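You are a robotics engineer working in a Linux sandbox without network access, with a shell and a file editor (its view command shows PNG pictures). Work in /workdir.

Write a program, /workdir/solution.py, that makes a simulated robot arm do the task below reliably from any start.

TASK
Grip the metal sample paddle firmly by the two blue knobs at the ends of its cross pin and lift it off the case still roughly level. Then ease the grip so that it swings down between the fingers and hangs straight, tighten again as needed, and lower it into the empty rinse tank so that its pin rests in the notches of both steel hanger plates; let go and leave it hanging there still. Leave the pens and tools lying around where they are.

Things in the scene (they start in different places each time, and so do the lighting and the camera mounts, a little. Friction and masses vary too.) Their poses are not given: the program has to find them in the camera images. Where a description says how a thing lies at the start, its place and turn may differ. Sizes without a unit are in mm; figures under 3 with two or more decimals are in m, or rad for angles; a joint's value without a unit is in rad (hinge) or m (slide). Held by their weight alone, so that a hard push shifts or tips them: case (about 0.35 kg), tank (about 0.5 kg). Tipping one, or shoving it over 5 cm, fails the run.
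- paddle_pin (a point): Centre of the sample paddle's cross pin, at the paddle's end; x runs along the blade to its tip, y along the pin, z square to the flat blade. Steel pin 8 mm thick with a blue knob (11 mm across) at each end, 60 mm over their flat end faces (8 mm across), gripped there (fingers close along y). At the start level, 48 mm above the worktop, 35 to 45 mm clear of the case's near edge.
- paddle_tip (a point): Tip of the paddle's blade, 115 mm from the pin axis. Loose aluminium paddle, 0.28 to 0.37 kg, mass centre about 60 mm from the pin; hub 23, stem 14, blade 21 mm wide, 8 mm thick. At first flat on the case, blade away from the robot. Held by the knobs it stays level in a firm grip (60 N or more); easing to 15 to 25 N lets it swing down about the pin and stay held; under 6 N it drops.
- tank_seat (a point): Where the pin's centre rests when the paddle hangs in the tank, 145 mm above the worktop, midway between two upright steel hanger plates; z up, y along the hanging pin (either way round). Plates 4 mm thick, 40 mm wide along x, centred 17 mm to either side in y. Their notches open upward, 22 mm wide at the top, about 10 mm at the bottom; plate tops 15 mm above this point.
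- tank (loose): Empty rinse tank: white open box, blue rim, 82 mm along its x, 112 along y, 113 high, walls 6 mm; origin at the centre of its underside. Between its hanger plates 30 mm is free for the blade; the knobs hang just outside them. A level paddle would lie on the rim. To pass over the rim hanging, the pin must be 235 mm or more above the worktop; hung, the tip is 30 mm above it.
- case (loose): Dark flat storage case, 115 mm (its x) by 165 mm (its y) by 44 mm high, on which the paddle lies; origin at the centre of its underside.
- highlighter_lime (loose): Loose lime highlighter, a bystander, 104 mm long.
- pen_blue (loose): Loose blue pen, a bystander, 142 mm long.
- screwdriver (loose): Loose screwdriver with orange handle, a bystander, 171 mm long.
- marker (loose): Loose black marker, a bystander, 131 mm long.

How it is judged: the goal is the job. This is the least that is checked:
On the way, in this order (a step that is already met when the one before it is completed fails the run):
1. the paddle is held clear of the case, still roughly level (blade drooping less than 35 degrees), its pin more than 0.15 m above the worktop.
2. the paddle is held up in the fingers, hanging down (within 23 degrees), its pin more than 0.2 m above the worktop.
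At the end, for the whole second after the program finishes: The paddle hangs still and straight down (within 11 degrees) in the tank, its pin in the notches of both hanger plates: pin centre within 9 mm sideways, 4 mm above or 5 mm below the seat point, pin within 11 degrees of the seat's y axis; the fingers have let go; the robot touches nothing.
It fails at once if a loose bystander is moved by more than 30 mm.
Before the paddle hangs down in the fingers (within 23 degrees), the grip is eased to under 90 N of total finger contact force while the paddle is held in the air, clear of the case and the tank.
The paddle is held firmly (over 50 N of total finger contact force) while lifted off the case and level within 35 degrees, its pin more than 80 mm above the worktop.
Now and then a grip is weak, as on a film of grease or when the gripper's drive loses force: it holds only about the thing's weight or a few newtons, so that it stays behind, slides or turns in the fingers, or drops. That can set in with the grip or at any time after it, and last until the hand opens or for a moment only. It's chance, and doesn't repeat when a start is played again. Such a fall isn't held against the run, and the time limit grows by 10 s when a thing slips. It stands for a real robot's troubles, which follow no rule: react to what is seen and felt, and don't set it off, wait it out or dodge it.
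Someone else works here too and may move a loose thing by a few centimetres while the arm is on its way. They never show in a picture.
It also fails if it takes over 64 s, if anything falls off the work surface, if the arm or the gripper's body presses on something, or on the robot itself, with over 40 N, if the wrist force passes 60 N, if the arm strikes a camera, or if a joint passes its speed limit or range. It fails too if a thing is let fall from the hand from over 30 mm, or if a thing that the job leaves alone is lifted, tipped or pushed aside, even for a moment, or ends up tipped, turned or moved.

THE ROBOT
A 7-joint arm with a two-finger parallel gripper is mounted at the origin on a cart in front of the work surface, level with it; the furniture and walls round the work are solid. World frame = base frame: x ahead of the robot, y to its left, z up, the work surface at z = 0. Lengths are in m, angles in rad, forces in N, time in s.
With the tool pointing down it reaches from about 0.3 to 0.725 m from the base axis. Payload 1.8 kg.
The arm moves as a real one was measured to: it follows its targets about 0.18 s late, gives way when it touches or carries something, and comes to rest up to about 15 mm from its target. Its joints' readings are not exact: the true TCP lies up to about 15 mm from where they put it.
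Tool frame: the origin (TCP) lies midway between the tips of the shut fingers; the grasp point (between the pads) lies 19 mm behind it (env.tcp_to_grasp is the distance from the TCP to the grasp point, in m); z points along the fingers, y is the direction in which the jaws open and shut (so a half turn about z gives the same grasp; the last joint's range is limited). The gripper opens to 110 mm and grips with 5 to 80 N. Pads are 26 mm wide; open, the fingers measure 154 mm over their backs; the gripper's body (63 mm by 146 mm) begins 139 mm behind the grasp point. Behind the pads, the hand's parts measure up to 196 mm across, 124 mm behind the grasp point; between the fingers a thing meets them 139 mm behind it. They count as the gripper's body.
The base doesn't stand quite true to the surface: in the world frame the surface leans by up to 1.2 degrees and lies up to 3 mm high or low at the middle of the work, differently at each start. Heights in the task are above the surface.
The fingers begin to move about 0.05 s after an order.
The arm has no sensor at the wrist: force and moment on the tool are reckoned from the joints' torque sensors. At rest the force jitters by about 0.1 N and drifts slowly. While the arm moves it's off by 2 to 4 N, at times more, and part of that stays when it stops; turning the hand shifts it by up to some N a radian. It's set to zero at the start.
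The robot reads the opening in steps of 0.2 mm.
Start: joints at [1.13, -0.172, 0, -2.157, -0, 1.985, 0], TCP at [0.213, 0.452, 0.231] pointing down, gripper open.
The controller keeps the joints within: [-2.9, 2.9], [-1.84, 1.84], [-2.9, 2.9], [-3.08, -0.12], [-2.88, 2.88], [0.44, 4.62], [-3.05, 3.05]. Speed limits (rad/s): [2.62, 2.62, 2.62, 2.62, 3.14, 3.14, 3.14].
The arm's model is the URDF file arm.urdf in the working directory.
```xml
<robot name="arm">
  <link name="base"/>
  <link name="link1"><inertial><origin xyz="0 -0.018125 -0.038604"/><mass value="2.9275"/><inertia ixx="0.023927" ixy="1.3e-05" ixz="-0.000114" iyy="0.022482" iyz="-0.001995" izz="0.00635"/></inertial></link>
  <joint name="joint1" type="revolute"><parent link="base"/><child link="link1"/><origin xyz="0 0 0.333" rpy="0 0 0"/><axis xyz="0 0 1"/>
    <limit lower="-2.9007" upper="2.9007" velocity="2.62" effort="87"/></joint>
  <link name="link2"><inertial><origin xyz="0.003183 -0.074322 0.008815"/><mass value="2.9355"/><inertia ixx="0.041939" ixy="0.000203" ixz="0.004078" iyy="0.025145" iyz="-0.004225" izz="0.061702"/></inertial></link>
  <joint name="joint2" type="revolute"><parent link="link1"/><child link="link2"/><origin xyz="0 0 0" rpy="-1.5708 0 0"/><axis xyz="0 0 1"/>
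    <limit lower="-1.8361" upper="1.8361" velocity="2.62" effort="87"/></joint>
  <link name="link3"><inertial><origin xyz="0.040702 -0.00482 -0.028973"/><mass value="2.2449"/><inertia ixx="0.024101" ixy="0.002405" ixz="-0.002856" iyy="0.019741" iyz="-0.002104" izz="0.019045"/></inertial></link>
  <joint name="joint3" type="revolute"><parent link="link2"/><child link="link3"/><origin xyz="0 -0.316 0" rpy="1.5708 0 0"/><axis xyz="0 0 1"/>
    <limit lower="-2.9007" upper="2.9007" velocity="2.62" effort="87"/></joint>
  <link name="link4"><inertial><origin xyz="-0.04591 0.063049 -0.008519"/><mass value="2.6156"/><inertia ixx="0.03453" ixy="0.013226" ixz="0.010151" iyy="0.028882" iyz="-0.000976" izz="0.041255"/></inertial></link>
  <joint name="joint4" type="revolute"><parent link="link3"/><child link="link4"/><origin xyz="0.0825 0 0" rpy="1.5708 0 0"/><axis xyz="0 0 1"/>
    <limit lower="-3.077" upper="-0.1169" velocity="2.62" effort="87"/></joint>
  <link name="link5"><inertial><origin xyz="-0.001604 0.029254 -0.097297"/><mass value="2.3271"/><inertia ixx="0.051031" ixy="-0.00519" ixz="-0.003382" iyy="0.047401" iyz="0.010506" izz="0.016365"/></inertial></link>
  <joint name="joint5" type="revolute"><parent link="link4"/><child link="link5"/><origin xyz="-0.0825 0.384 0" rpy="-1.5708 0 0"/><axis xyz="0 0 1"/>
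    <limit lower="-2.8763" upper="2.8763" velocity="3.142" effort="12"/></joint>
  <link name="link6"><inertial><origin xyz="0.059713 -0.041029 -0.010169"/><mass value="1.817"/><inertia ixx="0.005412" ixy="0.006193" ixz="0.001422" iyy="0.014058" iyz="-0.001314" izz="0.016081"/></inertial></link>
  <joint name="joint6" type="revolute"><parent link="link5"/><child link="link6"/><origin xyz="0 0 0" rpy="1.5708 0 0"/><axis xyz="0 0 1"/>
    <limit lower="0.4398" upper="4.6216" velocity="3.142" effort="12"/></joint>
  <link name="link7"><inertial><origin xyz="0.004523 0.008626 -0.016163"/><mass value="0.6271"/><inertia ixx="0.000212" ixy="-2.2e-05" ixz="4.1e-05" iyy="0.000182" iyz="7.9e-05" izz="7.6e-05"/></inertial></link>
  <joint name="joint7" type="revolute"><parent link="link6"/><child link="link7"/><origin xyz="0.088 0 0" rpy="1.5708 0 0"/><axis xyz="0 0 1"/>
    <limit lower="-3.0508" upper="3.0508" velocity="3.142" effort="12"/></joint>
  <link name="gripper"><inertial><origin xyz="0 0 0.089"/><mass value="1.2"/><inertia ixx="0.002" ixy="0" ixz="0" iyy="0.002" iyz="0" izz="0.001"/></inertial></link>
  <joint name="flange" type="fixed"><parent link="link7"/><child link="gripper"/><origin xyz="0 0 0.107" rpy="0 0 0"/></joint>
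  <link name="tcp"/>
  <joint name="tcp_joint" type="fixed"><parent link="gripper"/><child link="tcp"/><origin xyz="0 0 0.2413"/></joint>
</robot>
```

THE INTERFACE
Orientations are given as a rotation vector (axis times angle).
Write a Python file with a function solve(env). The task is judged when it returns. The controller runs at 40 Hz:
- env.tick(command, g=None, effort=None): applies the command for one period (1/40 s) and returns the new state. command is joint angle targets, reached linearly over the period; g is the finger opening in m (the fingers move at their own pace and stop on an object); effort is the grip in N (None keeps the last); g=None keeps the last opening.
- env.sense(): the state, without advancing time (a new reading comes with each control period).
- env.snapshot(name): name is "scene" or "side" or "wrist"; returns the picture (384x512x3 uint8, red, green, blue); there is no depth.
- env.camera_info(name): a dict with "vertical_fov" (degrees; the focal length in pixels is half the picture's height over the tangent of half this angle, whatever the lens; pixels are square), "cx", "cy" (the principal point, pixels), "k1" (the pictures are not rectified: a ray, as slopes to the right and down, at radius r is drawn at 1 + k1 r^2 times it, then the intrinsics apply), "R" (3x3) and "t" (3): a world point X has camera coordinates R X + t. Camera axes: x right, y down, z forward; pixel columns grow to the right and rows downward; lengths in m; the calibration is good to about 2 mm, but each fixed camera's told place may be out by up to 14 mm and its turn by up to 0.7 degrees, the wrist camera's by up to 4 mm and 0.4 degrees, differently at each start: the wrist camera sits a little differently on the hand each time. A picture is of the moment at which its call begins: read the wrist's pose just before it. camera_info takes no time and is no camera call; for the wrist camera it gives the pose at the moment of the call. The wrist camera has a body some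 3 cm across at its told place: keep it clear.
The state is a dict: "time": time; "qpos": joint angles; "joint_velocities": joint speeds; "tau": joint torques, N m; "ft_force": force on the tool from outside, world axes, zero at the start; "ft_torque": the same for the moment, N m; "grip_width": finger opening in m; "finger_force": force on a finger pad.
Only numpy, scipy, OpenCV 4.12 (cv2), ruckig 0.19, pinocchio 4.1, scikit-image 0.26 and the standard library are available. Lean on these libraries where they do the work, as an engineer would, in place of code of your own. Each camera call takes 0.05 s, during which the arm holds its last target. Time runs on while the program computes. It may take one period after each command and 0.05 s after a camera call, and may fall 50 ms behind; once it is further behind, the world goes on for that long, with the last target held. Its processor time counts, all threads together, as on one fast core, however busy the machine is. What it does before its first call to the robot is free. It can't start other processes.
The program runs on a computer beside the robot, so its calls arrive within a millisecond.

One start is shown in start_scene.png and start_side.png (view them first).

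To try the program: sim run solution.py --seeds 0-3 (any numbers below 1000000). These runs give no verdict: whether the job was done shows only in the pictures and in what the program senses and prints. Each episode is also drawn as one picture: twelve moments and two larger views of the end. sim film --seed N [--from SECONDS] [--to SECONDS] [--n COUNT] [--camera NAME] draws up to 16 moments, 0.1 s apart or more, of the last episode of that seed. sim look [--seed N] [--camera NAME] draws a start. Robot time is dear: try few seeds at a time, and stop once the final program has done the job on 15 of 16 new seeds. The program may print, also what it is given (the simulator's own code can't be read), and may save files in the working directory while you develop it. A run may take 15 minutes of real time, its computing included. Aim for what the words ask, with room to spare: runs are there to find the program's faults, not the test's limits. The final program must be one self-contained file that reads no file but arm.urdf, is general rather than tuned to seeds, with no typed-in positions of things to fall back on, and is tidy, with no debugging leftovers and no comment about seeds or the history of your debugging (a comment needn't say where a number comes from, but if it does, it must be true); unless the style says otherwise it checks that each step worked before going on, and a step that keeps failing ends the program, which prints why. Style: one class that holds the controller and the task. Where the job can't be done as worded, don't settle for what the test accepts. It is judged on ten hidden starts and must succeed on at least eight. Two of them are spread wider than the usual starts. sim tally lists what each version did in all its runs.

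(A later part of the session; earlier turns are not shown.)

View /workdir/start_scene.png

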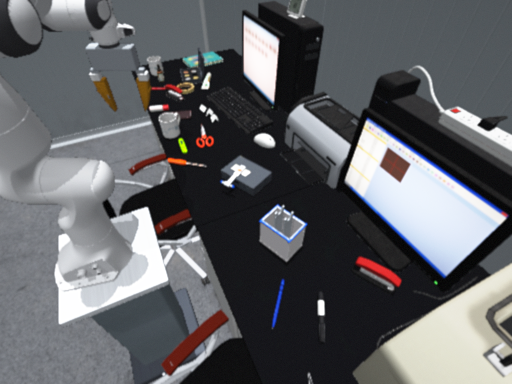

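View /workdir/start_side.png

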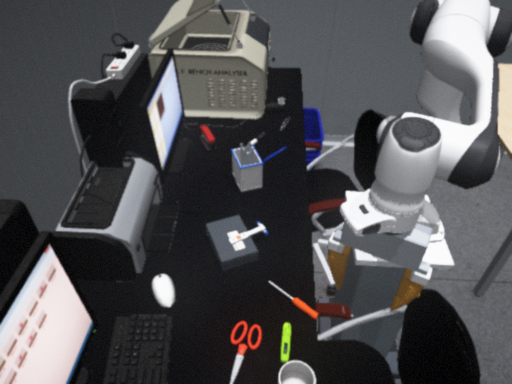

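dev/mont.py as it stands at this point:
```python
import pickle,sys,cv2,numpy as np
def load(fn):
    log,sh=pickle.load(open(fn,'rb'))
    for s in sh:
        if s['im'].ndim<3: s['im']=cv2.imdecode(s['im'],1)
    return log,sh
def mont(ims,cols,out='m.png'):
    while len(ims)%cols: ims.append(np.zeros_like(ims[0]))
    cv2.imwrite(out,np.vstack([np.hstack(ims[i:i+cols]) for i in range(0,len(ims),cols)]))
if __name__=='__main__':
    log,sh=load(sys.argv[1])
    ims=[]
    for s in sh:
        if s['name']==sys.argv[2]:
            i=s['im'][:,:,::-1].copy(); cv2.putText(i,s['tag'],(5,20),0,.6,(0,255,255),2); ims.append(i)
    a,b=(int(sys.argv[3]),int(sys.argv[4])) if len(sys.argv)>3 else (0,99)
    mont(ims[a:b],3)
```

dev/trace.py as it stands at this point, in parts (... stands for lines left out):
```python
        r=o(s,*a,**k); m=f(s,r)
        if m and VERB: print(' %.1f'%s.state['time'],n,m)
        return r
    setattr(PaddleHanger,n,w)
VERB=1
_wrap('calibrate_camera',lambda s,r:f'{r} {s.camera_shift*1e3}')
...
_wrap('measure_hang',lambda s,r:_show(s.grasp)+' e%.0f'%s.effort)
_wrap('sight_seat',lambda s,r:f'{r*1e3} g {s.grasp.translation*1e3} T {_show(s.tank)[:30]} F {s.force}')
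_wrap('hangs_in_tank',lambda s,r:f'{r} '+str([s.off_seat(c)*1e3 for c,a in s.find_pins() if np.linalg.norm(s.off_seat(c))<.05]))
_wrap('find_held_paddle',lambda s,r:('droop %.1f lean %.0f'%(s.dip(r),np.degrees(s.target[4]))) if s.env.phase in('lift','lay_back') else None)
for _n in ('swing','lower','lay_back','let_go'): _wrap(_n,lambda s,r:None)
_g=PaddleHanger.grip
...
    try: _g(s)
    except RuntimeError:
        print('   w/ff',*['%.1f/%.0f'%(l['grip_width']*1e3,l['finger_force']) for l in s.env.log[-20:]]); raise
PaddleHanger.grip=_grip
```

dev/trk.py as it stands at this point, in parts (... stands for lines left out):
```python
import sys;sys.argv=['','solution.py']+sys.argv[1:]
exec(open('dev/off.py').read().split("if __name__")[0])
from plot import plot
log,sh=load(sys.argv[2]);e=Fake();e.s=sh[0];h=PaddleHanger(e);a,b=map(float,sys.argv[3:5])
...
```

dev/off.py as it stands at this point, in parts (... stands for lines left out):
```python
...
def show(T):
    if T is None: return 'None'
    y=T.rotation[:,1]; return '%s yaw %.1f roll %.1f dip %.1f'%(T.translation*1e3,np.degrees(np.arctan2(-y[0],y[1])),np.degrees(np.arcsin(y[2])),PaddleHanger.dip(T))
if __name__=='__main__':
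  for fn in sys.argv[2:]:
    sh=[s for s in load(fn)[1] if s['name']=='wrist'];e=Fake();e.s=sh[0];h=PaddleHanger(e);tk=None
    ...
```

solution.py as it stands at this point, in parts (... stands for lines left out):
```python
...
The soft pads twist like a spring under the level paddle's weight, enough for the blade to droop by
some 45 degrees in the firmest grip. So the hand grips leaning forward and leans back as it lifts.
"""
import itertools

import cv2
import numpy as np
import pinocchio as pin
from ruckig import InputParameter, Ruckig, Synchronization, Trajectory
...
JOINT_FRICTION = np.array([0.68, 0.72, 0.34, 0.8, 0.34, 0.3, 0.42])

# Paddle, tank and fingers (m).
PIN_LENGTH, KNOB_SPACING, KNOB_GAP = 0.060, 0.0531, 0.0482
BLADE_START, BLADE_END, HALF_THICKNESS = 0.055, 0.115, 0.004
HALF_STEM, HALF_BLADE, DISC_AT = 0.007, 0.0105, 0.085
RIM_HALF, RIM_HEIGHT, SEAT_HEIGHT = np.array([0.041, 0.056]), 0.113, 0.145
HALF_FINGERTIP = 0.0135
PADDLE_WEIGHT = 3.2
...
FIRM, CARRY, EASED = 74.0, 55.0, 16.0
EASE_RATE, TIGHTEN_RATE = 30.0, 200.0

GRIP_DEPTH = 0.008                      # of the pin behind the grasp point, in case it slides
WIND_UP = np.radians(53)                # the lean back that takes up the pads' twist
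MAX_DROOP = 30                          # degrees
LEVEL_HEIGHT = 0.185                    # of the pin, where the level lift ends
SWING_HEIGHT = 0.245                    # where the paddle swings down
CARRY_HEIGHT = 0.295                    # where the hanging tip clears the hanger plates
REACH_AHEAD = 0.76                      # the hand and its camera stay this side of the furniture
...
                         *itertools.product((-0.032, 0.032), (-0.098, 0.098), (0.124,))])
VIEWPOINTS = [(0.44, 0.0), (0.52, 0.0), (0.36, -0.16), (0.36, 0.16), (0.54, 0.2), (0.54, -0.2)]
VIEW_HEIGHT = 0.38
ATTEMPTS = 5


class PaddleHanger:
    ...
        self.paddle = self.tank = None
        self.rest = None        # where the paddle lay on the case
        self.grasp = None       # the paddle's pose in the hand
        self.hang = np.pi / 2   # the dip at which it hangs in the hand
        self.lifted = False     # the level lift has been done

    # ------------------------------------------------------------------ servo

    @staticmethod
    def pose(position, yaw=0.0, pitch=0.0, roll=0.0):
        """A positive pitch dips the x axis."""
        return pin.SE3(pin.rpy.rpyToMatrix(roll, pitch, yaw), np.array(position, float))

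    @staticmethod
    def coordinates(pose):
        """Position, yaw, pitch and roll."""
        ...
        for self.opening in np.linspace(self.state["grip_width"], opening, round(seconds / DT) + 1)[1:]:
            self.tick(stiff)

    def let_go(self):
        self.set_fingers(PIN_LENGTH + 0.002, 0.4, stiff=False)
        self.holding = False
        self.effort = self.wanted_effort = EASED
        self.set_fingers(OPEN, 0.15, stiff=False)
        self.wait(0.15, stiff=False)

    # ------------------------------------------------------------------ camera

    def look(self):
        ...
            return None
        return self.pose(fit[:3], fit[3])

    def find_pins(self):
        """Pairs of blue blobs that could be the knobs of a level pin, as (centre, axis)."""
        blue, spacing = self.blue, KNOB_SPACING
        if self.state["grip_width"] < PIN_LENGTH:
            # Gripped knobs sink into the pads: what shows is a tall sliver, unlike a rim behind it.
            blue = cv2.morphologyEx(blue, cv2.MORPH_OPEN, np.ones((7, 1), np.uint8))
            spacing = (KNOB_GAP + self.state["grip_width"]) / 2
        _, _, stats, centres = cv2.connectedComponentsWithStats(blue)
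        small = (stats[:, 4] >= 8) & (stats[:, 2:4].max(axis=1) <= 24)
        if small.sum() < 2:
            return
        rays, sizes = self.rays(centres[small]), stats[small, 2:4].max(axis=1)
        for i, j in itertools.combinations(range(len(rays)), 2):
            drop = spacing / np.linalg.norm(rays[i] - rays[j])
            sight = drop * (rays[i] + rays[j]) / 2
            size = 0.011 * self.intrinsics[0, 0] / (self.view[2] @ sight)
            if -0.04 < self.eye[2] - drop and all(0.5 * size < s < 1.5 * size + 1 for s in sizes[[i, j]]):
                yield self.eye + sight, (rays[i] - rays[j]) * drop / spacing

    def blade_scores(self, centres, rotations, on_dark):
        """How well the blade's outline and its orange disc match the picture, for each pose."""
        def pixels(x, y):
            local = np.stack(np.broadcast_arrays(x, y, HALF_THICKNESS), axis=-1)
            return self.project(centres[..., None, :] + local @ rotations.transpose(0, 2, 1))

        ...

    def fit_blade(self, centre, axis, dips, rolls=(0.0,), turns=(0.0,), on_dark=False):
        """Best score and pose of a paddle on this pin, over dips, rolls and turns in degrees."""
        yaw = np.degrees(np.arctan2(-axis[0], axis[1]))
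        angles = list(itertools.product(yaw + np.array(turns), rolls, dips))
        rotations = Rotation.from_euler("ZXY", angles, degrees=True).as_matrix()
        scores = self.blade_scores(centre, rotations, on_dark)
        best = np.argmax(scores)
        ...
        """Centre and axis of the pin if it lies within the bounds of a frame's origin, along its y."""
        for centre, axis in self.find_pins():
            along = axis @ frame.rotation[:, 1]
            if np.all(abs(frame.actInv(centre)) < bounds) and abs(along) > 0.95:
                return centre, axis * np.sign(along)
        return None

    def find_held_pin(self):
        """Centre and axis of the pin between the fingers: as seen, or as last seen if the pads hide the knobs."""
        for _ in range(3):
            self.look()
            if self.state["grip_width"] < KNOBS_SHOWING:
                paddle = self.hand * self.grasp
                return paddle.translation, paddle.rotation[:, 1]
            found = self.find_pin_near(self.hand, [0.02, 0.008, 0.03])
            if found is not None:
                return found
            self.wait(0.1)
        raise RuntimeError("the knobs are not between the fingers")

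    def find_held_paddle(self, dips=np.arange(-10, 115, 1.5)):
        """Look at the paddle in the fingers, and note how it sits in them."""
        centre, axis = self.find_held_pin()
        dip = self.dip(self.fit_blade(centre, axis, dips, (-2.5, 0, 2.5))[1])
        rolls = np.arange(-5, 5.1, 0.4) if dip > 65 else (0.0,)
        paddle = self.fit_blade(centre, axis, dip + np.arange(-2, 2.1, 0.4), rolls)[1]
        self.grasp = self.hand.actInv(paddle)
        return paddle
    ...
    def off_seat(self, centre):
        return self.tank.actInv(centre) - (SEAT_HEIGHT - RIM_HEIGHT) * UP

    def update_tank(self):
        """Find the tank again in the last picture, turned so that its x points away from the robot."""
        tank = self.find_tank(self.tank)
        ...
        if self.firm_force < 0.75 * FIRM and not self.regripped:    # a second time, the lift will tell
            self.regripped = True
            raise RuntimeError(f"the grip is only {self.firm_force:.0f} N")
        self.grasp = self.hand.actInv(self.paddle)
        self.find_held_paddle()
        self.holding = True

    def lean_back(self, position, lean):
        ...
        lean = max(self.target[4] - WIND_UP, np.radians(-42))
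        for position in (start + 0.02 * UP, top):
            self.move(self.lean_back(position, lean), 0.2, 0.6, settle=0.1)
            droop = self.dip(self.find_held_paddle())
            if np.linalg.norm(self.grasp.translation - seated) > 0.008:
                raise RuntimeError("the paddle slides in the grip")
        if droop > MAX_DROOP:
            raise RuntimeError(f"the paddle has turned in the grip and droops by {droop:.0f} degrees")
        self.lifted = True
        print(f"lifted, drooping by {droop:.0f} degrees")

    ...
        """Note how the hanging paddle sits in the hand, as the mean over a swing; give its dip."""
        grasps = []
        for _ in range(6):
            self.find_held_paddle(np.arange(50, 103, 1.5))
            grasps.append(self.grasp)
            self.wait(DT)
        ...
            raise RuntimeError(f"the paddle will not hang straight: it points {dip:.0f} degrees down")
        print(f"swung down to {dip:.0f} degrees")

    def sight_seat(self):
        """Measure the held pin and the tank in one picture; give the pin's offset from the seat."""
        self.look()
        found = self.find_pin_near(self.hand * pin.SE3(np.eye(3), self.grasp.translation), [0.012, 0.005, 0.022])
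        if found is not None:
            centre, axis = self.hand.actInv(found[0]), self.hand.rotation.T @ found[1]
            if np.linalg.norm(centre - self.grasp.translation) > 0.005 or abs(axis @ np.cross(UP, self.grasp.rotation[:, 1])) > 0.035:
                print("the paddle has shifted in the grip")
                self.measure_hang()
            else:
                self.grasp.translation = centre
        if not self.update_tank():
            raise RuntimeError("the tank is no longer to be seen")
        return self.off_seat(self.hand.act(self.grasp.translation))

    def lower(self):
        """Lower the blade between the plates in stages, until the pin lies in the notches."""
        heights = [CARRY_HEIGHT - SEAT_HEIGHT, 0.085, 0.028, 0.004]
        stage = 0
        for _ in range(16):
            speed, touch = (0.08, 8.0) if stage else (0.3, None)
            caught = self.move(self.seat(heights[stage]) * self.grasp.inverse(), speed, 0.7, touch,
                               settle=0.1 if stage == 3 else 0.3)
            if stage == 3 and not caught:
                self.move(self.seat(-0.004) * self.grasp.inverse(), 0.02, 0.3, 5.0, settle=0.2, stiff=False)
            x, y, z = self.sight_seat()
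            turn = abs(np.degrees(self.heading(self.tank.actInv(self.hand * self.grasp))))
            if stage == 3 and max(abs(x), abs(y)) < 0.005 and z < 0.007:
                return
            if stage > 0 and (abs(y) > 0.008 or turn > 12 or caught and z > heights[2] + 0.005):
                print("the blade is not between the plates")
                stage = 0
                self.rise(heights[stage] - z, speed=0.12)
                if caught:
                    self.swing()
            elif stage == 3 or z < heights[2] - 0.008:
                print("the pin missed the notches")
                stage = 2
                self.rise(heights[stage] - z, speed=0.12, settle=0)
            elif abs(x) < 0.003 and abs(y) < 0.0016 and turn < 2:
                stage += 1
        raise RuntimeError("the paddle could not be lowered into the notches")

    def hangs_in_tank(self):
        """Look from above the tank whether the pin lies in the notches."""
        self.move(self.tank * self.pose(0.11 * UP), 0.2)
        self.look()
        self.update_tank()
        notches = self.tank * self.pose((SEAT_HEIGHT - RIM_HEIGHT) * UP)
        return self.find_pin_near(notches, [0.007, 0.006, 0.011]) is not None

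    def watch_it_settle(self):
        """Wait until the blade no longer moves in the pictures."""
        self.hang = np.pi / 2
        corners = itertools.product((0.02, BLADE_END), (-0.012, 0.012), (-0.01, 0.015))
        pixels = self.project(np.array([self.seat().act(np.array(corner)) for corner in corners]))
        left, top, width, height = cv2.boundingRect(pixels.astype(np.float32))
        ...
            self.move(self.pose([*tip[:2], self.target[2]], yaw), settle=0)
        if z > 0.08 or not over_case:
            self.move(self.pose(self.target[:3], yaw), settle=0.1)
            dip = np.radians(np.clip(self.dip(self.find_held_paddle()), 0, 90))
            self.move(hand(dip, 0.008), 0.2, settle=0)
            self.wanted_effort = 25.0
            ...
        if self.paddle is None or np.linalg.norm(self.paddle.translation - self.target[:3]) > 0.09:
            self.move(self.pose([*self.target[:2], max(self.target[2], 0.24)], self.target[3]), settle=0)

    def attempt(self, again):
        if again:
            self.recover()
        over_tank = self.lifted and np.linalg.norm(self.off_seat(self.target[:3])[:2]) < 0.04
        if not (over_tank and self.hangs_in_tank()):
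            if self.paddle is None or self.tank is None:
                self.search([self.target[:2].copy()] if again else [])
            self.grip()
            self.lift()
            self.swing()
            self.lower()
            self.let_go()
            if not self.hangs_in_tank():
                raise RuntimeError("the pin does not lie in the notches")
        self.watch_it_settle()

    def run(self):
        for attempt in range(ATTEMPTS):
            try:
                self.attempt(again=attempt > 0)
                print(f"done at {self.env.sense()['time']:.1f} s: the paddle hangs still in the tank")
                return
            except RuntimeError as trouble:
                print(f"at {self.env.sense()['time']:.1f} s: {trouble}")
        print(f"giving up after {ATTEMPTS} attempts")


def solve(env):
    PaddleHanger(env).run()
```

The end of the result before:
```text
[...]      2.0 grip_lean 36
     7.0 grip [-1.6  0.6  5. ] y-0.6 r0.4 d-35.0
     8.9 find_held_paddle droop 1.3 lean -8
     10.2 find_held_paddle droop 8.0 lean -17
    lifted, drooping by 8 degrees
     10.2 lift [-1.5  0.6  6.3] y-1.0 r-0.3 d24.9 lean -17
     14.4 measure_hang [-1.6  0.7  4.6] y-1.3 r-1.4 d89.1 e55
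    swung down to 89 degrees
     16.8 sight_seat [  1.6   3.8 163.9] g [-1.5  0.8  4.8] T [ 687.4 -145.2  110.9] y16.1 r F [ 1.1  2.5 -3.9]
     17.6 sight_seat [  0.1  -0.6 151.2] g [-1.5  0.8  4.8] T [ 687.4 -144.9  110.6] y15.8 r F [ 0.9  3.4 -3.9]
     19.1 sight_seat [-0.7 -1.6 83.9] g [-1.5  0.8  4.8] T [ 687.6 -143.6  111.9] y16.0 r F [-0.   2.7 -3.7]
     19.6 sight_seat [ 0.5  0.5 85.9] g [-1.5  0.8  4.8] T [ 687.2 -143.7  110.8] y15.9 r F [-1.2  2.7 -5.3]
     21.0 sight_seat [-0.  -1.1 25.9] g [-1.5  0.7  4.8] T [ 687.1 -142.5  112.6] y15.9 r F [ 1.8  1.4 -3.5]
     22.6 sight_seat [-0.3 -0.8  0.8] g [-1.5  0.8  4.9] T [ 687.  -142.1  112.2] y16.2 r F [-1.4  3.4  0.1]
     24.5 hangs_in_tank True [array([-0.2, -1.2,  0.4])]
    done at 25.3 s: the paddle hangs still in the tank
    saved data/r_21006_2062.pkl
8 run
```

```bash
cd /workdir; python3 - <<'E'
import sys;sys.path.insert(0,'dev')
from mont import *
def crop(s,box=(176,160,326,280),k=3):
    i=cv2.resize(s['im'][box[1]:box[3],box[0]:box[2],::-1],None,fx=k,fy=k,interpolation=cv2.INTER_CUBIC);cv2.putText(i,s['tag'][-4:]+' w%.1f'%(s['st']['grip_width']*1e3),(3,14),0,.5,(0,0,255),2);return i
log,sh=load('data/r_20965_8312.pkl');mont([crop(s) for s in sh if 19<s['st']['time']<29][:16],4)
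print(*['%.2f %.1f/%.0f |'%(l['time'],l['grip_width']*1e3,l['finger_force']) for l in log if 19.8<l['time']<26][::4])
log,sh=load('data/r_20925_2819.pkl');mont([crop(s,(126,60,376,340),1.8) for s in sh if any(abs(s['st']['time']-t)<.03 for t in (25.55,26.35,27.1,28.6,30.4,32.2))][:8],4,'m2.png')
E
```

View /workdir/m.png

View /workdir/m2.png

```text
19.82 49.3/11 | 19.93 49.3/11 | 20.02 49.3/11 | 20.12 49.3/11 | 20.23 49.3/13 | 20.38 49.3/13 | 20.48 49.3/12 | 20.57 49.3/11 | 20.68 49.3/11 | 20.77 49.3/11 | 20.88 49.3/11 | 20.98 49.3/11 | 21.07 49.3/11 | 21.18 49.3/11 | 21.27 49.3/11 | 21.43 49.3/11 | 21.52 49.3/11 | 21.62 49.3/11 | 21.73 49.3/12 | 21.82 49.3/13 | 21.93 49.3/13 | 22.02 49.3/13 | 22.18 49.3/13 | 22.27 49.3/13 | 22.38 49.3/12 | 22.48 49.3/11 | 22.57 49.3/11 | 22.68 49.3/11 | 22.77 49.3/11 | 22.88 49.3/11 | 22.98 49.3/11 | 23.07 49.3/11 | 23.18 49.3/11 | 23.32 49.3/11 | 23.43 49.3/11 | 23.52 49.3/11 | 23.62 49.3/11 | 23.73 49.3/13 | 23.82 49.3/13 | 23.93 49.3/13 | 24.02 49.3/13 | 24.12 49.3/13 | 24.23 49.3/13 | 24.32 49.3/13 | 24.43 49.3/13 | 24.68 49.3/14 | 24.88 49.3/13 | 25.02 49.3/13 | 25.18 49.3/13 | 25.27 49.3/13 | 25.38 49.3/13 | 25.48 49.3/11 | 25.57 49.3/11 | 25.68 49.3/11 | 25.77 49.3/11 | 25.88 49.3/11 | 25.98 49.3/11 |
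```

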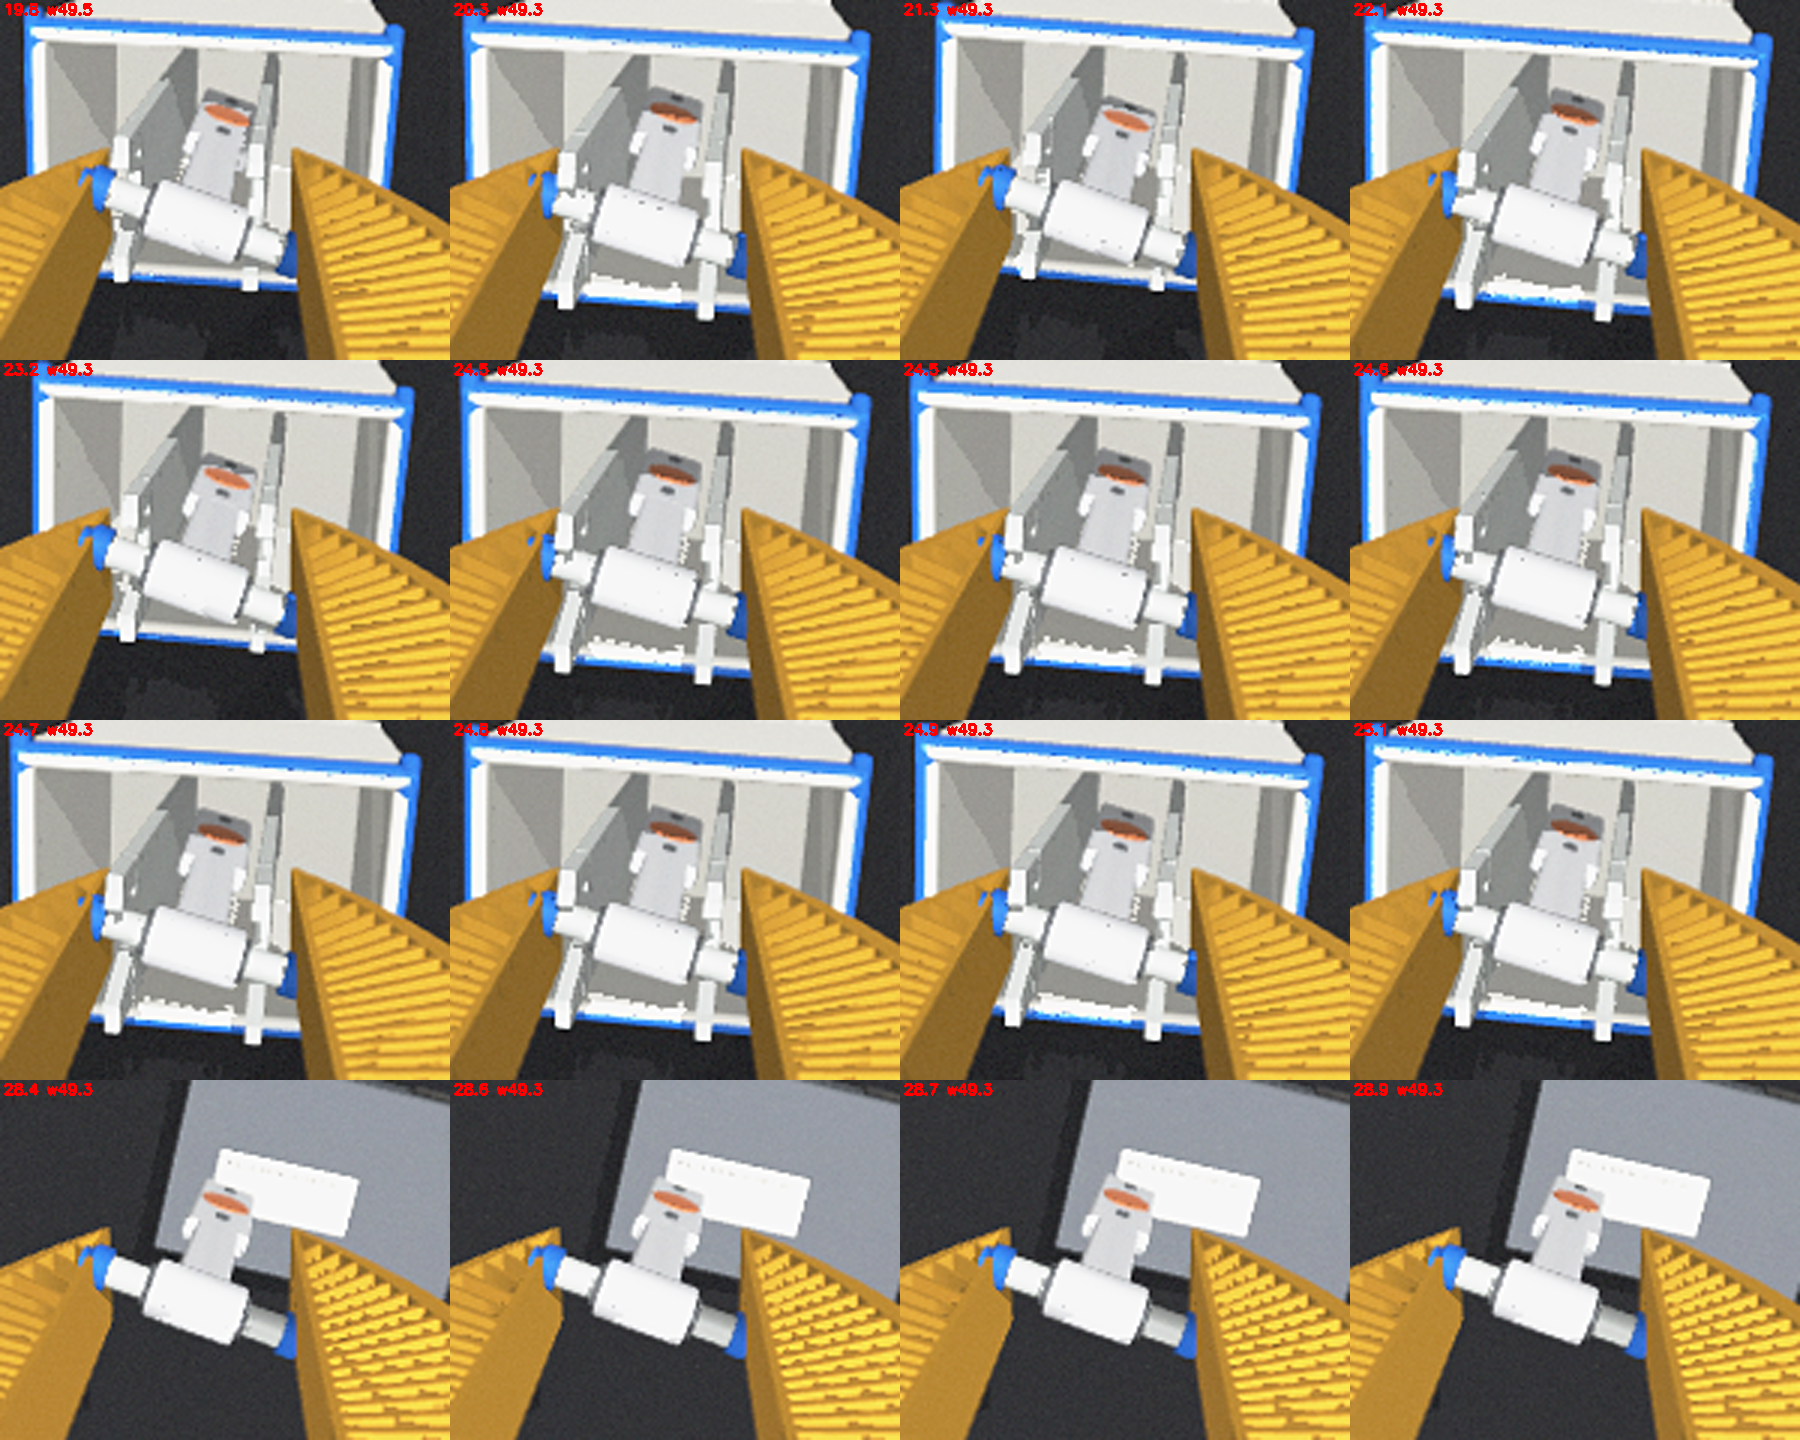

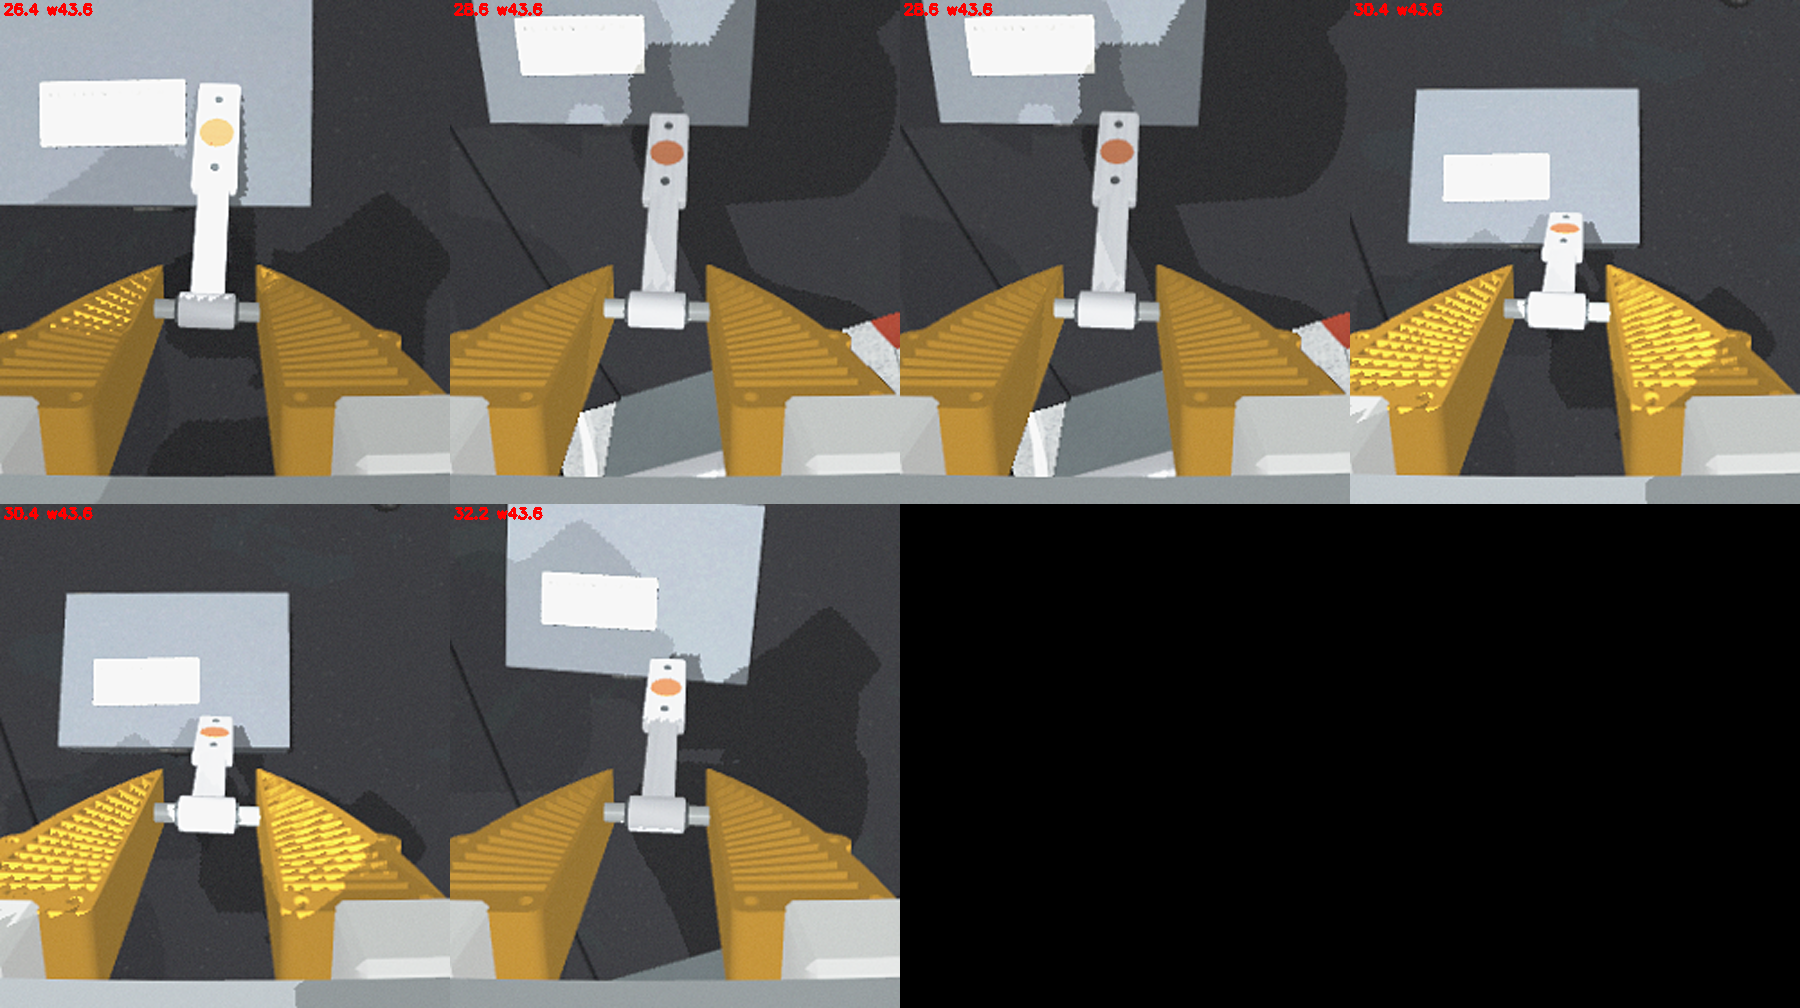

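```bash
cd /workdir; python3 - <<'E'
exec(open('dev/ed.py').read())
rep("PIN_LENGTH, KNOB_SPACING, KNOB_GAP = 0.060, 0.0531, 0.0482","PIN_LENGTH, KNOB_SPACING, KNOB_GAP = 0.060, 0.0531, 0.0458")
rep("GRIP_DEPTH = 0.008 ","GRIP_DEPTH = 0.007 ")
rep("MAX_DROOP = 30                          # degrees\n","MAX_DROOP = 30                          # degrees\nMAX_HAND_TURN = np.radians(12)          # against the tank: further, and the fingers meet the plates\n")
cut("    def find_pins(","    def blade_scores",'''    def find_pins(self):
        """Pairs of blue blobs that could be the knobs of a level pin, as (centre, axis)."""
        # Gripped knobs sink into the pads: they show as tall slivers, and only their inner ends are sure.
        gripped = self.state["grip_width"] < PIN_LENGTH
        blue = cv2.morphologyEx(self.blue, cv2.MORPH_OPEN, np.ones((7, 1), np.uint8)) if gripped else self.blue
        spacing = KNOB_GAP if gripped else KNOB_SPACING
        _, _, stats, centres = cv2.connectedComponentsWithStats(blue)
        sizes = stats[:, 2:4].max(axis=1)
        for pair in itertools.combinations(np.flatnonzero((stats[:, 4] >= 8) & (sizes <= 24)), 2):
            ends = centres[list(pair)]
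            if not 15 < np.linalg.norm(ends[0] - ends[1]) < 110:
                continue
            if gripped:
                line = np.linspace(*ends, 400)
                ends = line[self.sample(self.blue, line) == 0][[0, -1]]
            first, second = self.rays(ends)
            drop = spacing / np.linalg.norm(first - second)
            sight = drop * (first + second) / 2
            size = 0.011 * self.intrinsics[0, 0] / (self.view[2] @ sight)
            if -0.04 < self.eye[2] - drop and all(0.5 * size < sizes[i] < 1.5 * size + 1 for i in pair):
                yield self.eye + sight, (first - second) * drop / spacing

''')
rep("                ends = line[self.sample(self.blue, line) == 0][[0, -1]]\n","""                between = line[self.sample(self.blue, line) == 0]
                if len(between) < 200:
                    continue
                ends = between[[0, -1]]
""")
rep('''        yaw = np.degrees(np.arctan2(-axis[0], axis[1]))
        angles = list(itertools.product(yaw + np.array(turns), rolls, dips))
''','''        sight = (centre - self.eye) / (centre - self.eye)[2]
        angles = []
        for roll, turn in itertools.product(rolls, turns):
            x, y, _ = axis + np.tan(np.radians(roll)) * sight   # a rolled pin that looks the same from here
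            angles += [(np.degrees(np.arctan2(-x, y)) + turn, roll, dip) for dip in dips]
''')
rep("and abs(along) > 0.95:","and abs(along) > 0.85:")
cut("    def find_held_pin(","    @staticmethod\n    def dip",'''    def find_held_pin(self):
        """Centre and axis of the pin between the fingers: as seen, or as last seen if the knobs are hidden."""
        self.look()
        paddle = self.hand * self.grasp
        return self.find_pin_near(self.hand, [0.02, 0.008, 0.03]) or (paddle.translation, paddle.rotation[:, 1])

    def find_held_paddle(self, hanging=False):
        """Look at the paddle in the fingers and note how it sits in them; give its dip and the match's score."""
        centre, axis = self.find_held_pin()
        dips, rolls = ((np.arange(56, 103, 2.0), np.arange(-12, 13, 2.0)) if hanging
                       else (np.arange(-16, 105, 2.0), (-3, 0, 3)))
        _, paddle = self.fit_blade(centre, axis, dips, rolls)
        roll = np.degrees(np.arcsin(paddle.rotation[2, 1]))
        fine = np.arange(-2, 2.1, 0.4)
        score, paddle = self.fit_blade(centre, axis, self.dip(paddle) + fine, roll + fine)
        self.grasp = self.hand.actInv(paddle)
        return self.dip(paddle), score

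''')
rep('''        self.grasp = self.hand.actInv(self.paddle)
        self.find_held_paddle()
''','''        self.grasp = self.hand.actInv(self.paddle)
        self.grasp.translation = self.hand.actInv(self.find_held_pin()[0])
''')
rep('''            droop = self.dip(self.find_held_paddle())
            if np.linalg.norm(self.grasp.translation - seated) > 0.008:
                raise RuntimeError("the paddle slides in the grip")
        if droop > MAX_DROOP:
            raise RuntimeError(f"the paddle has turned in the grip and droops by {droop:.0f} degrees")
''','''            droop, score = self.find_held_paddle()
            if position is not top and np.linalg.norm(self.grasp.translation - seated) > 0.008:
                raise RuntimeError("the paddle slides in the grip")
        if droop > MAX_DROOP or score < 0.6:
            raise RuntimeError(f"a grip of {self.state['finger_force']:.0f} N does not keep the paddle level")
''')
rep("self.find_held_paddle(np.arange(50, 103, 1.5))","self.find_held_paddle(hanging=True)")
rep("self.dip(self.find_held_paddle()), 0, 90","self.find_held_paddle()[0], 0, 90")
cut("    def sight_seat(","    def hangs_in_tank",'''    def sight_seat(self):
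        """Measure the held pin and the tank in one picture; give the pin's offset from the seat."""
        centre, axis = self.find_held_pin()
        if not self.update_tank():
            raise RuntimeError("the tank is no longer to be seen")
        paddle = self.hand * self.grasp
        skew = abs(np.cross(axis, paddle.rotation[:, 1])[2])
        if np.linalg.norm(centre - paddle.translation) > 0.005 or skew > 0.05:
            print("the paddle has shifted in the grip")
            self.measure_hang()
        else:
            self.grasp.translation = self.hand.actInv(centre)
        return self.off_seat(self.hand.act(self.grasp.translation))

    def over_seat(self, height):
        """The hand's pose that puts the pin this high over the seat; the notches take out a little skew."""
        skew = self.heading(self.grasp)
        left = skew - np.clip(skew, -MAX_HAND_TURN, MAX_HAND_TURN)
        return self.seat() * self.pose(height * UP, left, self.hang) * self.grasp.inverse()

    def lower(self):
        """Lower the blade between the plates in stages, until the pin lies in the notches."""
        heights = [CARRY_HEIGHT - SEAT_HEIGHT, 0.085, 0.028, 0.005]
        stage = 0
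        for _ in range(16):
            speed, touch = (0.08, 8.0) if stage else (0.3, None)
            caught = self.move(self.over_seat(heights[stage]), speed, 0.7, touch, settle=0.1 if stage == 3 else 0.3)
            if stage == 3 and not caught:
                self.move(self.over_seat(-0.006), 0.02, 0.3, 5.0, settle=0.2, stiff=False)
            x, y, z = self.sight_seat()
            turn = abs(np.degrees(self.heading(self.over_seat(z).actInv(self.hand))))
            if stage == 3 and max(abs(x), abs(y)) < 0.005 and z < NOTCH_DEPTH - 0.004:
                return
            if stage > 0 and (abs(y) > 0.008 or caught and z > heights[2] + 0.005):
                print("the blade is not between the plates")
                stage = 0
                self.rise(heights[stage] - z, speed=0.12)
                if abs(self.measure_hang() - 90) > 8:
                    self.swing()
            elif stage == 3 or z < heights[2] - 0.008:
                print("the pin missed the notches")
                stage = 2
                self.rise(heights[stage] - z, speed=0.12, settle=0)
            elif abs(x) < 0.003 and abs(y) < 0.0018 and turn < 2.5:
                stage += 1
        raise RuntimeError("the paddle could not be lowered into the notches")

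''')
rep("RIM_HALF, RIM_HEIGHT, SEAT_HEIGHT = np.array([0.041, 0.056]), 0.113, 0.145","RIM_HALF, RIM_HEIGHT, SEAT_HEIGHT, NOTCH_DEPTH = np.array([0.041, 0.056]), 0.113, 0.145, 0.015")
cut("    def seat(","    def update_tank",'''    def seat(self):
        return self.tank * self.pose((SEAT_HEIGHT - RIM_HEIGHT) * UP)

    def off_seat(self, centre):
        return self.seat().actInv(centre)

''')
rep('''        notches = self.tank * self.pose((SEAT_HEIGHT - RIM_HEIGHT) * UP)
        return self.find_pin_near(notches,''','''        return self.find_pin_near(self.seat(),''')
rep('''        self.hang = np.pi / 2
        corners = itertools.product((0.02, BLADE_END), (-0.012, 0.012), (-0.01, 0.015))
''','''        corners = itertools.product((-0.01, 0.015), (-0.012, 0.012), (-BLADE_END, -0.02))
''')
cut("    def attempt(","def solve(env)",'''    def attempt(self, again):
        if again:
            self.step = "recovery"
            self.recover()
        over_tank = self.lifted and np.linalg.norm(self.off_seat(self.target[:3])[:2]) < 0.04
        if not (over_tank and self.hangs_in_tank()):
            if self.paddle is None or self.tank is None:
                self.step = "search"
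                self.search([self.target[:2].copy()] if again else [])
            for step in (self.grip, self.lift, self.swing, self.lower, self.release):
                self.step = step.__name__
                step()
        self.watch_it_settle()

    def run(self):
        failures = Counter()
        while True:
            try:
                self.attempt(again=bool(failures))
                print(f"done at {self.env.sense()['time']:.1f} s: the paddle hangs still in the tank")
                return
            except RuntimeError as trouble:
                print(f"{self.step} failed at {self.env.sense()['time']:.1f} s: {trouble}")
                failures[self.step] += 1
            if failures[self.step] == TRIES:
                print(f"giving up: the {self.step} step failed {TRIES} times")
                if self.holding and self.step != "recovery":
                    with suppress(RuntimeError):
                        self.recover()
                return


''')
rep("ATTEMPTS = 5\n","TRIES = 3                               # of any one step\n")
rep("import itertools\n","import itertools\nfrom collections import Counter\nfrom contextlib import suppress\n")
rep("        self.lifted = False     # the level lift has been done\n","        self.lifted = False     # the level lift has been done\n        self.step = \"search\"\n")
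rep('''    def let_go(self):
        self.set_fingers(PIN_LENGTH + 0.002, 0.4, stiff=False)
        self.holding = False
        self.effort = self.wanted_effort = EASED
        self.set_fingers(OPEN, 0.15, stiff=False)
        self.wait(0.15, stiff=False)

''','')
rep('''    def hangs_in_tank(''','''    def release(self):
        self.set_fingers(PIN_LENGTH + 0.002, 0.4, stiff=False)
        self.holding = False
        self.set_fingers(OPEN, 0.15, stiff=False)
        self.wait(0.15, stiff=False)
        if not self.hangs_in_tank():
            raise RuntimeError("the pin does not lie in the notches")

    def hangs_in_tank(''')
save()
s=open('dev/trace.py').read().replace("'let_go'","'release'").replace("('droop %.1f lean %.0f'%(s.dip(r),np.degrees(s.target[4])))","('droop %.1f score %.2f lean %.0f'%(*r,np.degrees(s.target[4])))").replace("    setattr(PaddleHanger,n,w)","    w.__name__=n; setattr(PaddleHanger,n,w)").replace("PaddleHanger.grip=_grip","_grip.__name__='grip'; PaddleHanger.grip=_grip")
open('dev/trace.py','w').write(s)
E
cat > dev/held.py <<'E'
import sys;sys.argv=['','solution.py']+sys.argv[1:]
exec(open('dev/off.py').read().split("if __name__")[0])
for fn in sys.argv[2:]:
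    log,sh=load(fn);e=Fake();e.s=sh[0];h=PaddleHanger(e);h.look();h.calibrate_camera();h.grasp=h.pose([0,0,.007]);print(fn);last=-9
    for e.s in sh:
        st=e.s['st'];t=st['time']
        if t>30 or t-last<.5: continue
        if st['grip_width']<.06:
            last=t;hang=t>12;h.look();seen=h.find_pin_near(h.hand,[.02,.008,.03]);d,sc=h.find_held_paddle(hang);c,a=h.find_held_pin()
            far=np.array([x for x in np.arange(-16,105,2.) if abs(x-d)>20]);s2,T2=h.fit_blade(c,a,far,(-3,0,3))
            tk=h.update_tank() and t>16
            print('  %.1f w%.1f'%(t,st['grip_width']*1e3),'seen' if seen else 'HIDDEN',show(h.grasp),'dip %.1f sc %.2f other %.2f@%.0f'%(d,sc,s2,h.dip(T2)),h.off_seat(c)*1e3 if tk else '')
E
OMP_NUM_THREADS=1 python3 dev/held.py data/r_20965_8312.pkl data/r_20925_309.pkl data/r_20925_5505.pkl data/r_20998_251.pkl data/r_20444_517.pkl data/r_20925_6650.pkl
```

```text
data/r_20965_8312.pkl
  6.7 w50.6 seen [0.4 0.  9.9] yaw -0.6 roll -2.3 dip -33.0 dip -0.0 sc 2.68 other 1.24@82 
  8.4 w50.6 seen [ 0.6  0.1 10.7] yaw -1.5 roll -2.2 dip 13.3 dip 7.2 sc 2.96 other 2.18@-14 
  9.8 w50.6 seen [ 0.4  0.1 10.4] yaw -2.2 roll 0.1 dip 32.9 dip 13.2 sc 3.17 other 0.83@76 
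  13.6 w52.5 seen [0.1 0.2 9.6] yaw -2.0 roll -2.3 dip 87.7 dip 87.6 sc 3.06 other 0.36@56 
  16.2 w52.5 seen [ 0.3  0.2 10.1] yaw -1.8 roll -2.5 dip 88.0 dip 88.0 sc 2.67 other 1.01@62 [  2.9   3.4 159.6]
  16.9 w52.5 seen [-0.3  0.6  7.7] yaw -1.3 roll -2.1 dip 87.3 dip 87.2 sc 2.64 other 1.42@62 [  1.3   0.1 151.5]
  18.4 w52.5 seen [ 0.5  0.2 10.2] yaw -1.4 roll -2.5 dip 88.5 dip 88.4 sc 2.57 other 1.51@66 [ 1.3 -1.8 89.4]
  19.8 w49.5 seen [ 0.6 -0.1  4.7] yaw -20.7 roll -2.5 dip 87.4 dip 88.0 sc 2.82 other 1.40@60 [ 1.3 -1.7 25.1]
  20.3 w49.3 seen [0.5 0.1 6.5] yaw -19.2 roll -1.3 dip 86.6 dip 87.2 sc 2.51 other 1.54@62 [0.6 0.1 9.6]
  21.3 w49.3 seen [0.5 0.2 4.5] yaw -21.0 roll -2.6 dip 88.2 dip 88.8 sc 2.75 other 1.37@58 [ 0.7  0.8 25.5]
  22.1 w49.3 seen [0.4 0.1 6.2] yaw -18.9 roll -1.7 dip 87.0 dip 87.6 sc 2.46 other 1.54@62 [ 0.7 -0.2  9.8]
  23.2 w49.3 seen [0.5 0.2 4.6] yaw -20.9 roll -2.5 dip 87.8 dip 88.4 sc 2.69 other 1.43@58 [ 0.3  0.7 23.1]
  24.5 w49.3 seen [0.  0.1 6.6] yaw -17.9 roll -1.7 dip 87.2 dip 87.6 sc 2.35 other 1.53@62 [ 0.1 -0.2  8.2]
  25.1 w49.3 seen [ 0.3 -0.1  4.9] yaw -19.2 roll -0.9 dip 86.2 dip 86.8 sc 2.38 other 1.57@62 [-0.   0.   8.3]
  28.4 w49.3 seen [0.5 0.2 4.5] yaw -21.1 roll -3.2 dip 89.2 dip 89.2 sc 2.58 other 0.52@64 [-35.4 410.1 140.6]
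  28.9 w49.3 seen [0.5 0.1 4.5] yaw -21.3 roll -2.8 dip 88.7 dip 88.8 sc 2.61 other 0.52@64 [-36.5 406.3 135.5]
  29.5 w49.3 seen [0.5 0.2 4.6] yaw -21.3 roll -2.8 dip 88.3 dip 88.4 sc 2.60 other 0.54@64 [-37.7 404.6 134.4]
data/r_20925_309.pkl
  6.7 w50.6 seen [ 0.2  0.3 10.1] yaw -1.6 roll 0.8 dip -38.3 dip -2.4 sc 2.55 other 1.40@90 
  8.6 w50.6 seen [0.2 0.3 9.9] yaw -2.0 roll 2.8 dip 11.3 dip 6.0 sc 2.02 other 1.27@-16 
  9.8 w50.6 seen [ 0.4  0.3 10.4] yaw -0.5 roll -0.6 dip 30.1 dip 13.2 sc 2.85 other 0.62@88 
  13.6 w52.5 seen [0.3 0.3 9.6] yaw -1.7 roll 1.4 dip 88.9 dip 88.8 sc 2.58 other 0.85@66 
  16.1 w52.5 seen [0.2 0.3 9.6] yaw -1.6 roll 1.7 dip 89.8 dip 89.6 sc 2.04 other 1.05@64 [  4.8   2.8 156.5]
  16.7 w52.5 seen [0.2 0.3 9.5] yaw -1.3 roll 1.0 dip 88.2 dip 88.0 sc 2.21 other 0.89@64 [  2.4  -0.5 152.9]
  18.1 w52.5 seen [0.1 0.3 9.4] yaw -1.3 roll 1.0 dip 89.8 dip 89.6 sc 2.25 other 1.59@66 [ 2.2 -0.7 88.1]
  19.5 w52.5 seen [0.1 0.3 9.5] yaw -1.3 roll 1.0 dip 89.8 dip 89.6 sc 2.08 other 1.07@60 [ 1.1 -1.1 30.9]
  21.0 w52.5 seen [0.1 0.2 9.8] yaw -2.0 roll 1.8 dip 90.2 dip 90.0 sc 1.75 other 0.84@64 [ 1.  -0.8  3.6]
data/r_20925_5505.pkl
  6.9 w50.6 seen [-0.6  0.1  7.5] yaw -2.1 roll -1.5 dip -37.6 dip -1.6 sc 2.50 other 1.63@90 
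  8.8 w50.6 seen [ 0.2  0.5 10.5] yaw -2.4 roll 1.3 dip 14.5 dip 6.8 sc 2.67 other 1.96@-14 
  10.1 w50.6 seen [-0.6  0.2  7.6] yaw -0.7 roll -4.3 dip 15.3 dip -1.6 sc 2.44 other 0.65@56 
  13.8 w52.5 seen [-0.6  0.2  7.3] yaw -2.4 roll -0.5 dip 86.1 dip 86.0 sc 2.50 other 0.53@46 
  15.3 w52.5 seen [-0.6  0.2  7.2] yaw -2.4 roll -0.4 dip 83.6 dip 90.4 sc 2.84 other 0.77@62 
  17.9 w52.5 seen [-0.6  0.2  7.3] yaw -2.3 roll -0.8 dip 84.0 dip 90.8 sc 2.29 other 1.64@58 [  2.    3.7 157.5]
  18.6 w52.5 seen [-0.6  0.3  7.3] yaw -2.4 roll -0.7 dip 83.9 dip 90.8 sc 2.31 other 1.76@58 [  2.    0.9 153.6]
  20.1 w52.5 seen [-0.6  0.2  7.3] yaw -2.6 roll -0.1 dip 84.0 dip 90.8 sc 2.37 other 1.30@50 [ 2.8 -1.  89.7]
  21.5 w52.5 seen [-0.5  0.2  7.4] yaw -2.5 roll -0.1 dip 84.0 dip 90.8 sc 2.41 other 1.53@64 [ 2.6 -1.  30.6]
  22.7 w52.5 seen [-0.8  0.2  7.3] yaw -2.9 roll -0.5 dip 84.0 dip 90.8 sc 2.39 other 1.47@66 [ 1.6 -0.3  3.1]
data/r_20998_251.pkl
  6.8 w50.6 seen [-1.2  0.3  7.4] yaw -0.5 roll -0.6 dip -37.1 dip -1.2 sc 2.33 other 1.11@78 
  8.6 w50.6 seen [-1.2  0.3  7.4] yaw -0.8 roll 0.2 dip 10.5 dip 5.2 sc 2.96 other 2.20@-16 
  9.9 w50.6 seen [-1.2  0.3  7.4] yaw -0.8 roll 0.2 dip 9.7 dip -7.2 sc 2.57 other 0.70@56 
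  13.7 w52.5 seen [-1.3  0.3  7.3] yaw -0.5 roll -1.4 dip 87.7 dip 87.6 sc 2.23 other 0.68@66 
  15.1 w52.5 seen [-1.2  0.3  7.3] yaw -0.6 roll -1.1 dip 84.6 dip 90.0 sc 2.60 other 0.64@62 
  17.3 w52.5 seen [-0.1 -0.1 10.1] yaw -0.7 roll -1.0 dip 85.5 dip 90.8 sc 1.95 other 0.99@62 [  5.7   3.4 160.1]
  18.0 w52.5 seen [-0.1 -0.1 10.1] yaw -0.5 roll -1.2 dip 84.7 dip 90.0 sc 2.03 other 1.47@60 [  2.3  -0.6 154.2]
  19.5 w52.5 seen [-1.2  0.4  7.4] yaw -0.3 roll -1.6 dip 85.1 dip 90.4 sc 2.09 other 1.02@50 [ 1.6 -0.7 87.9]
  20.9 w52.5 seen [-0.1 -0.2 10.3] yaw -0.6 roll -1.1 dip 85.5 dip 90.8 sc 2.17 other 0.98@62 [ 2.4 -1.  31.7]
  22.3 w52.5 seen [-0.2 -0.1 10.4] yaw -0.6 roll -1.1 dip 85.9 dip 91.2 sc 2.15 other 1.42@68 [ 2.4 -0.5  4.7]
data/r_20444_517.pkl
  6.8 w50.6 seen [ 0.1 -0.   8.9] yaw -0.3 roll -2.7 dip -20.0 dip 4.0 sc 2.41 other 0.98@52 
  8.9 w50.6 seen [ 1.2  0.3 11.9] yaw -0.6 roll -1.7 dip 39.1 dip 10.4 sc 2.47 other 0.81@40 
  10.0 w50.6 seen [0.3 0.1 9.1] yaw -1.8 roll 0.4 dip 34.7 dip 5.6 sc 3.03 other 0.80@68 
  11.3 w50.6 seen [0.1 0.  9. ] yaw -1.0 roll -0.7 dip 37.8 dip 8.8 sc 3.11 other 0.79@30 
  15.1 w52.5 seen [0.3 0.  9. ] yaw -0.7 roll -2.6 dip 88.2 dip 88.0 sc 2.19 other 0.48@46 
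  17.6 w49.5 seen [1.4 0.1 9.7] yaw -2.7 roll -3.4 dip 88.5 dip 88.4 sc 1.93 other 0.81@64 [  2.7  -1.6 157.7]
  19.0 w49.5 seen [1.4 0.1 9.6] yaw -2.4 roll -3.9 dip 88.6 dip 88.4 sc 1.82 other 1.20@66 [ 3.  -1.1 90.8]
  20.4 w49.5 seen [1.1 0.1 9.3] yaw -2.6 roll -3.1 dip 88.6 dip 88.4 sc 1.93 other 0.93@62 [ 2.3 -0.5 33.4]
  21.9 w49.5 seen [0.9 0.1 9.3] yaw -1.9 roll -3.9 dip 90.2 dip 90.0 sc 2.05 other 0.89@64 [ 1.5 -0.8  4.1]
  28.3 w44.9 HIDDEN [0.9 0.1 9.3] yaw -1.5 roll -1.2 dip 89.2 dip 89.2 sc 2.21 other 1.09@66 [ 1.8 -0.4  2.2]
data/r_20925_6650.pkl
  6.8 w50.6 seen [0.5 0.4 9.7] yaw -1.2 roll -1.8 dip -35.6 dip 0.4 sc 2.45 other 1.35@88 
  8.7 w50.6 seen [0.5 0.5 9.9] yaw -1.3 roll -1.1 dip 15.3 dip 7.6 sc 2.76 other 1.99@-14 
  10.0 w50.6 seen [ 0.3  0.5 10. ] yaw -0.2 roll -5.2 dip 20.5 dip 3.6 sc 2.67 other 0.73@34 
  13.9 w49.5 seen [-1.7  0.2  5. ] yaw -12.0 roll -3.4 dip 98.9 dip 98.8 sc 2.48 other 0.59@66 
  25.4 w43.6 HIDDEN [-1.7  0.2  5. ] yaw -15.5 roll 6.8 dip 73.6 dip 66.0 sc 0.86 other 0.81@88 
  26.1 w43.6 HIDDEN [-1.7  0.2  5. ] yaw -16.1 roll 3.3 dip 85.2 dip 75.6 sc 0.85 other 0.44@96 
  26.9 w43.6 HIDDEN [-1.7  0.2  5. ] yaw -18.2 roll 6.5 dip 73.3 dip 59.2 sc 1.08 other 0.67@104 
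  28.3 w43.6 HIDDEN [-1.7  0.2  5. ] yaw -24.2 roll 19.5 dip 50.7 dip 64.8 sc 2.44 other 0.73@100
```

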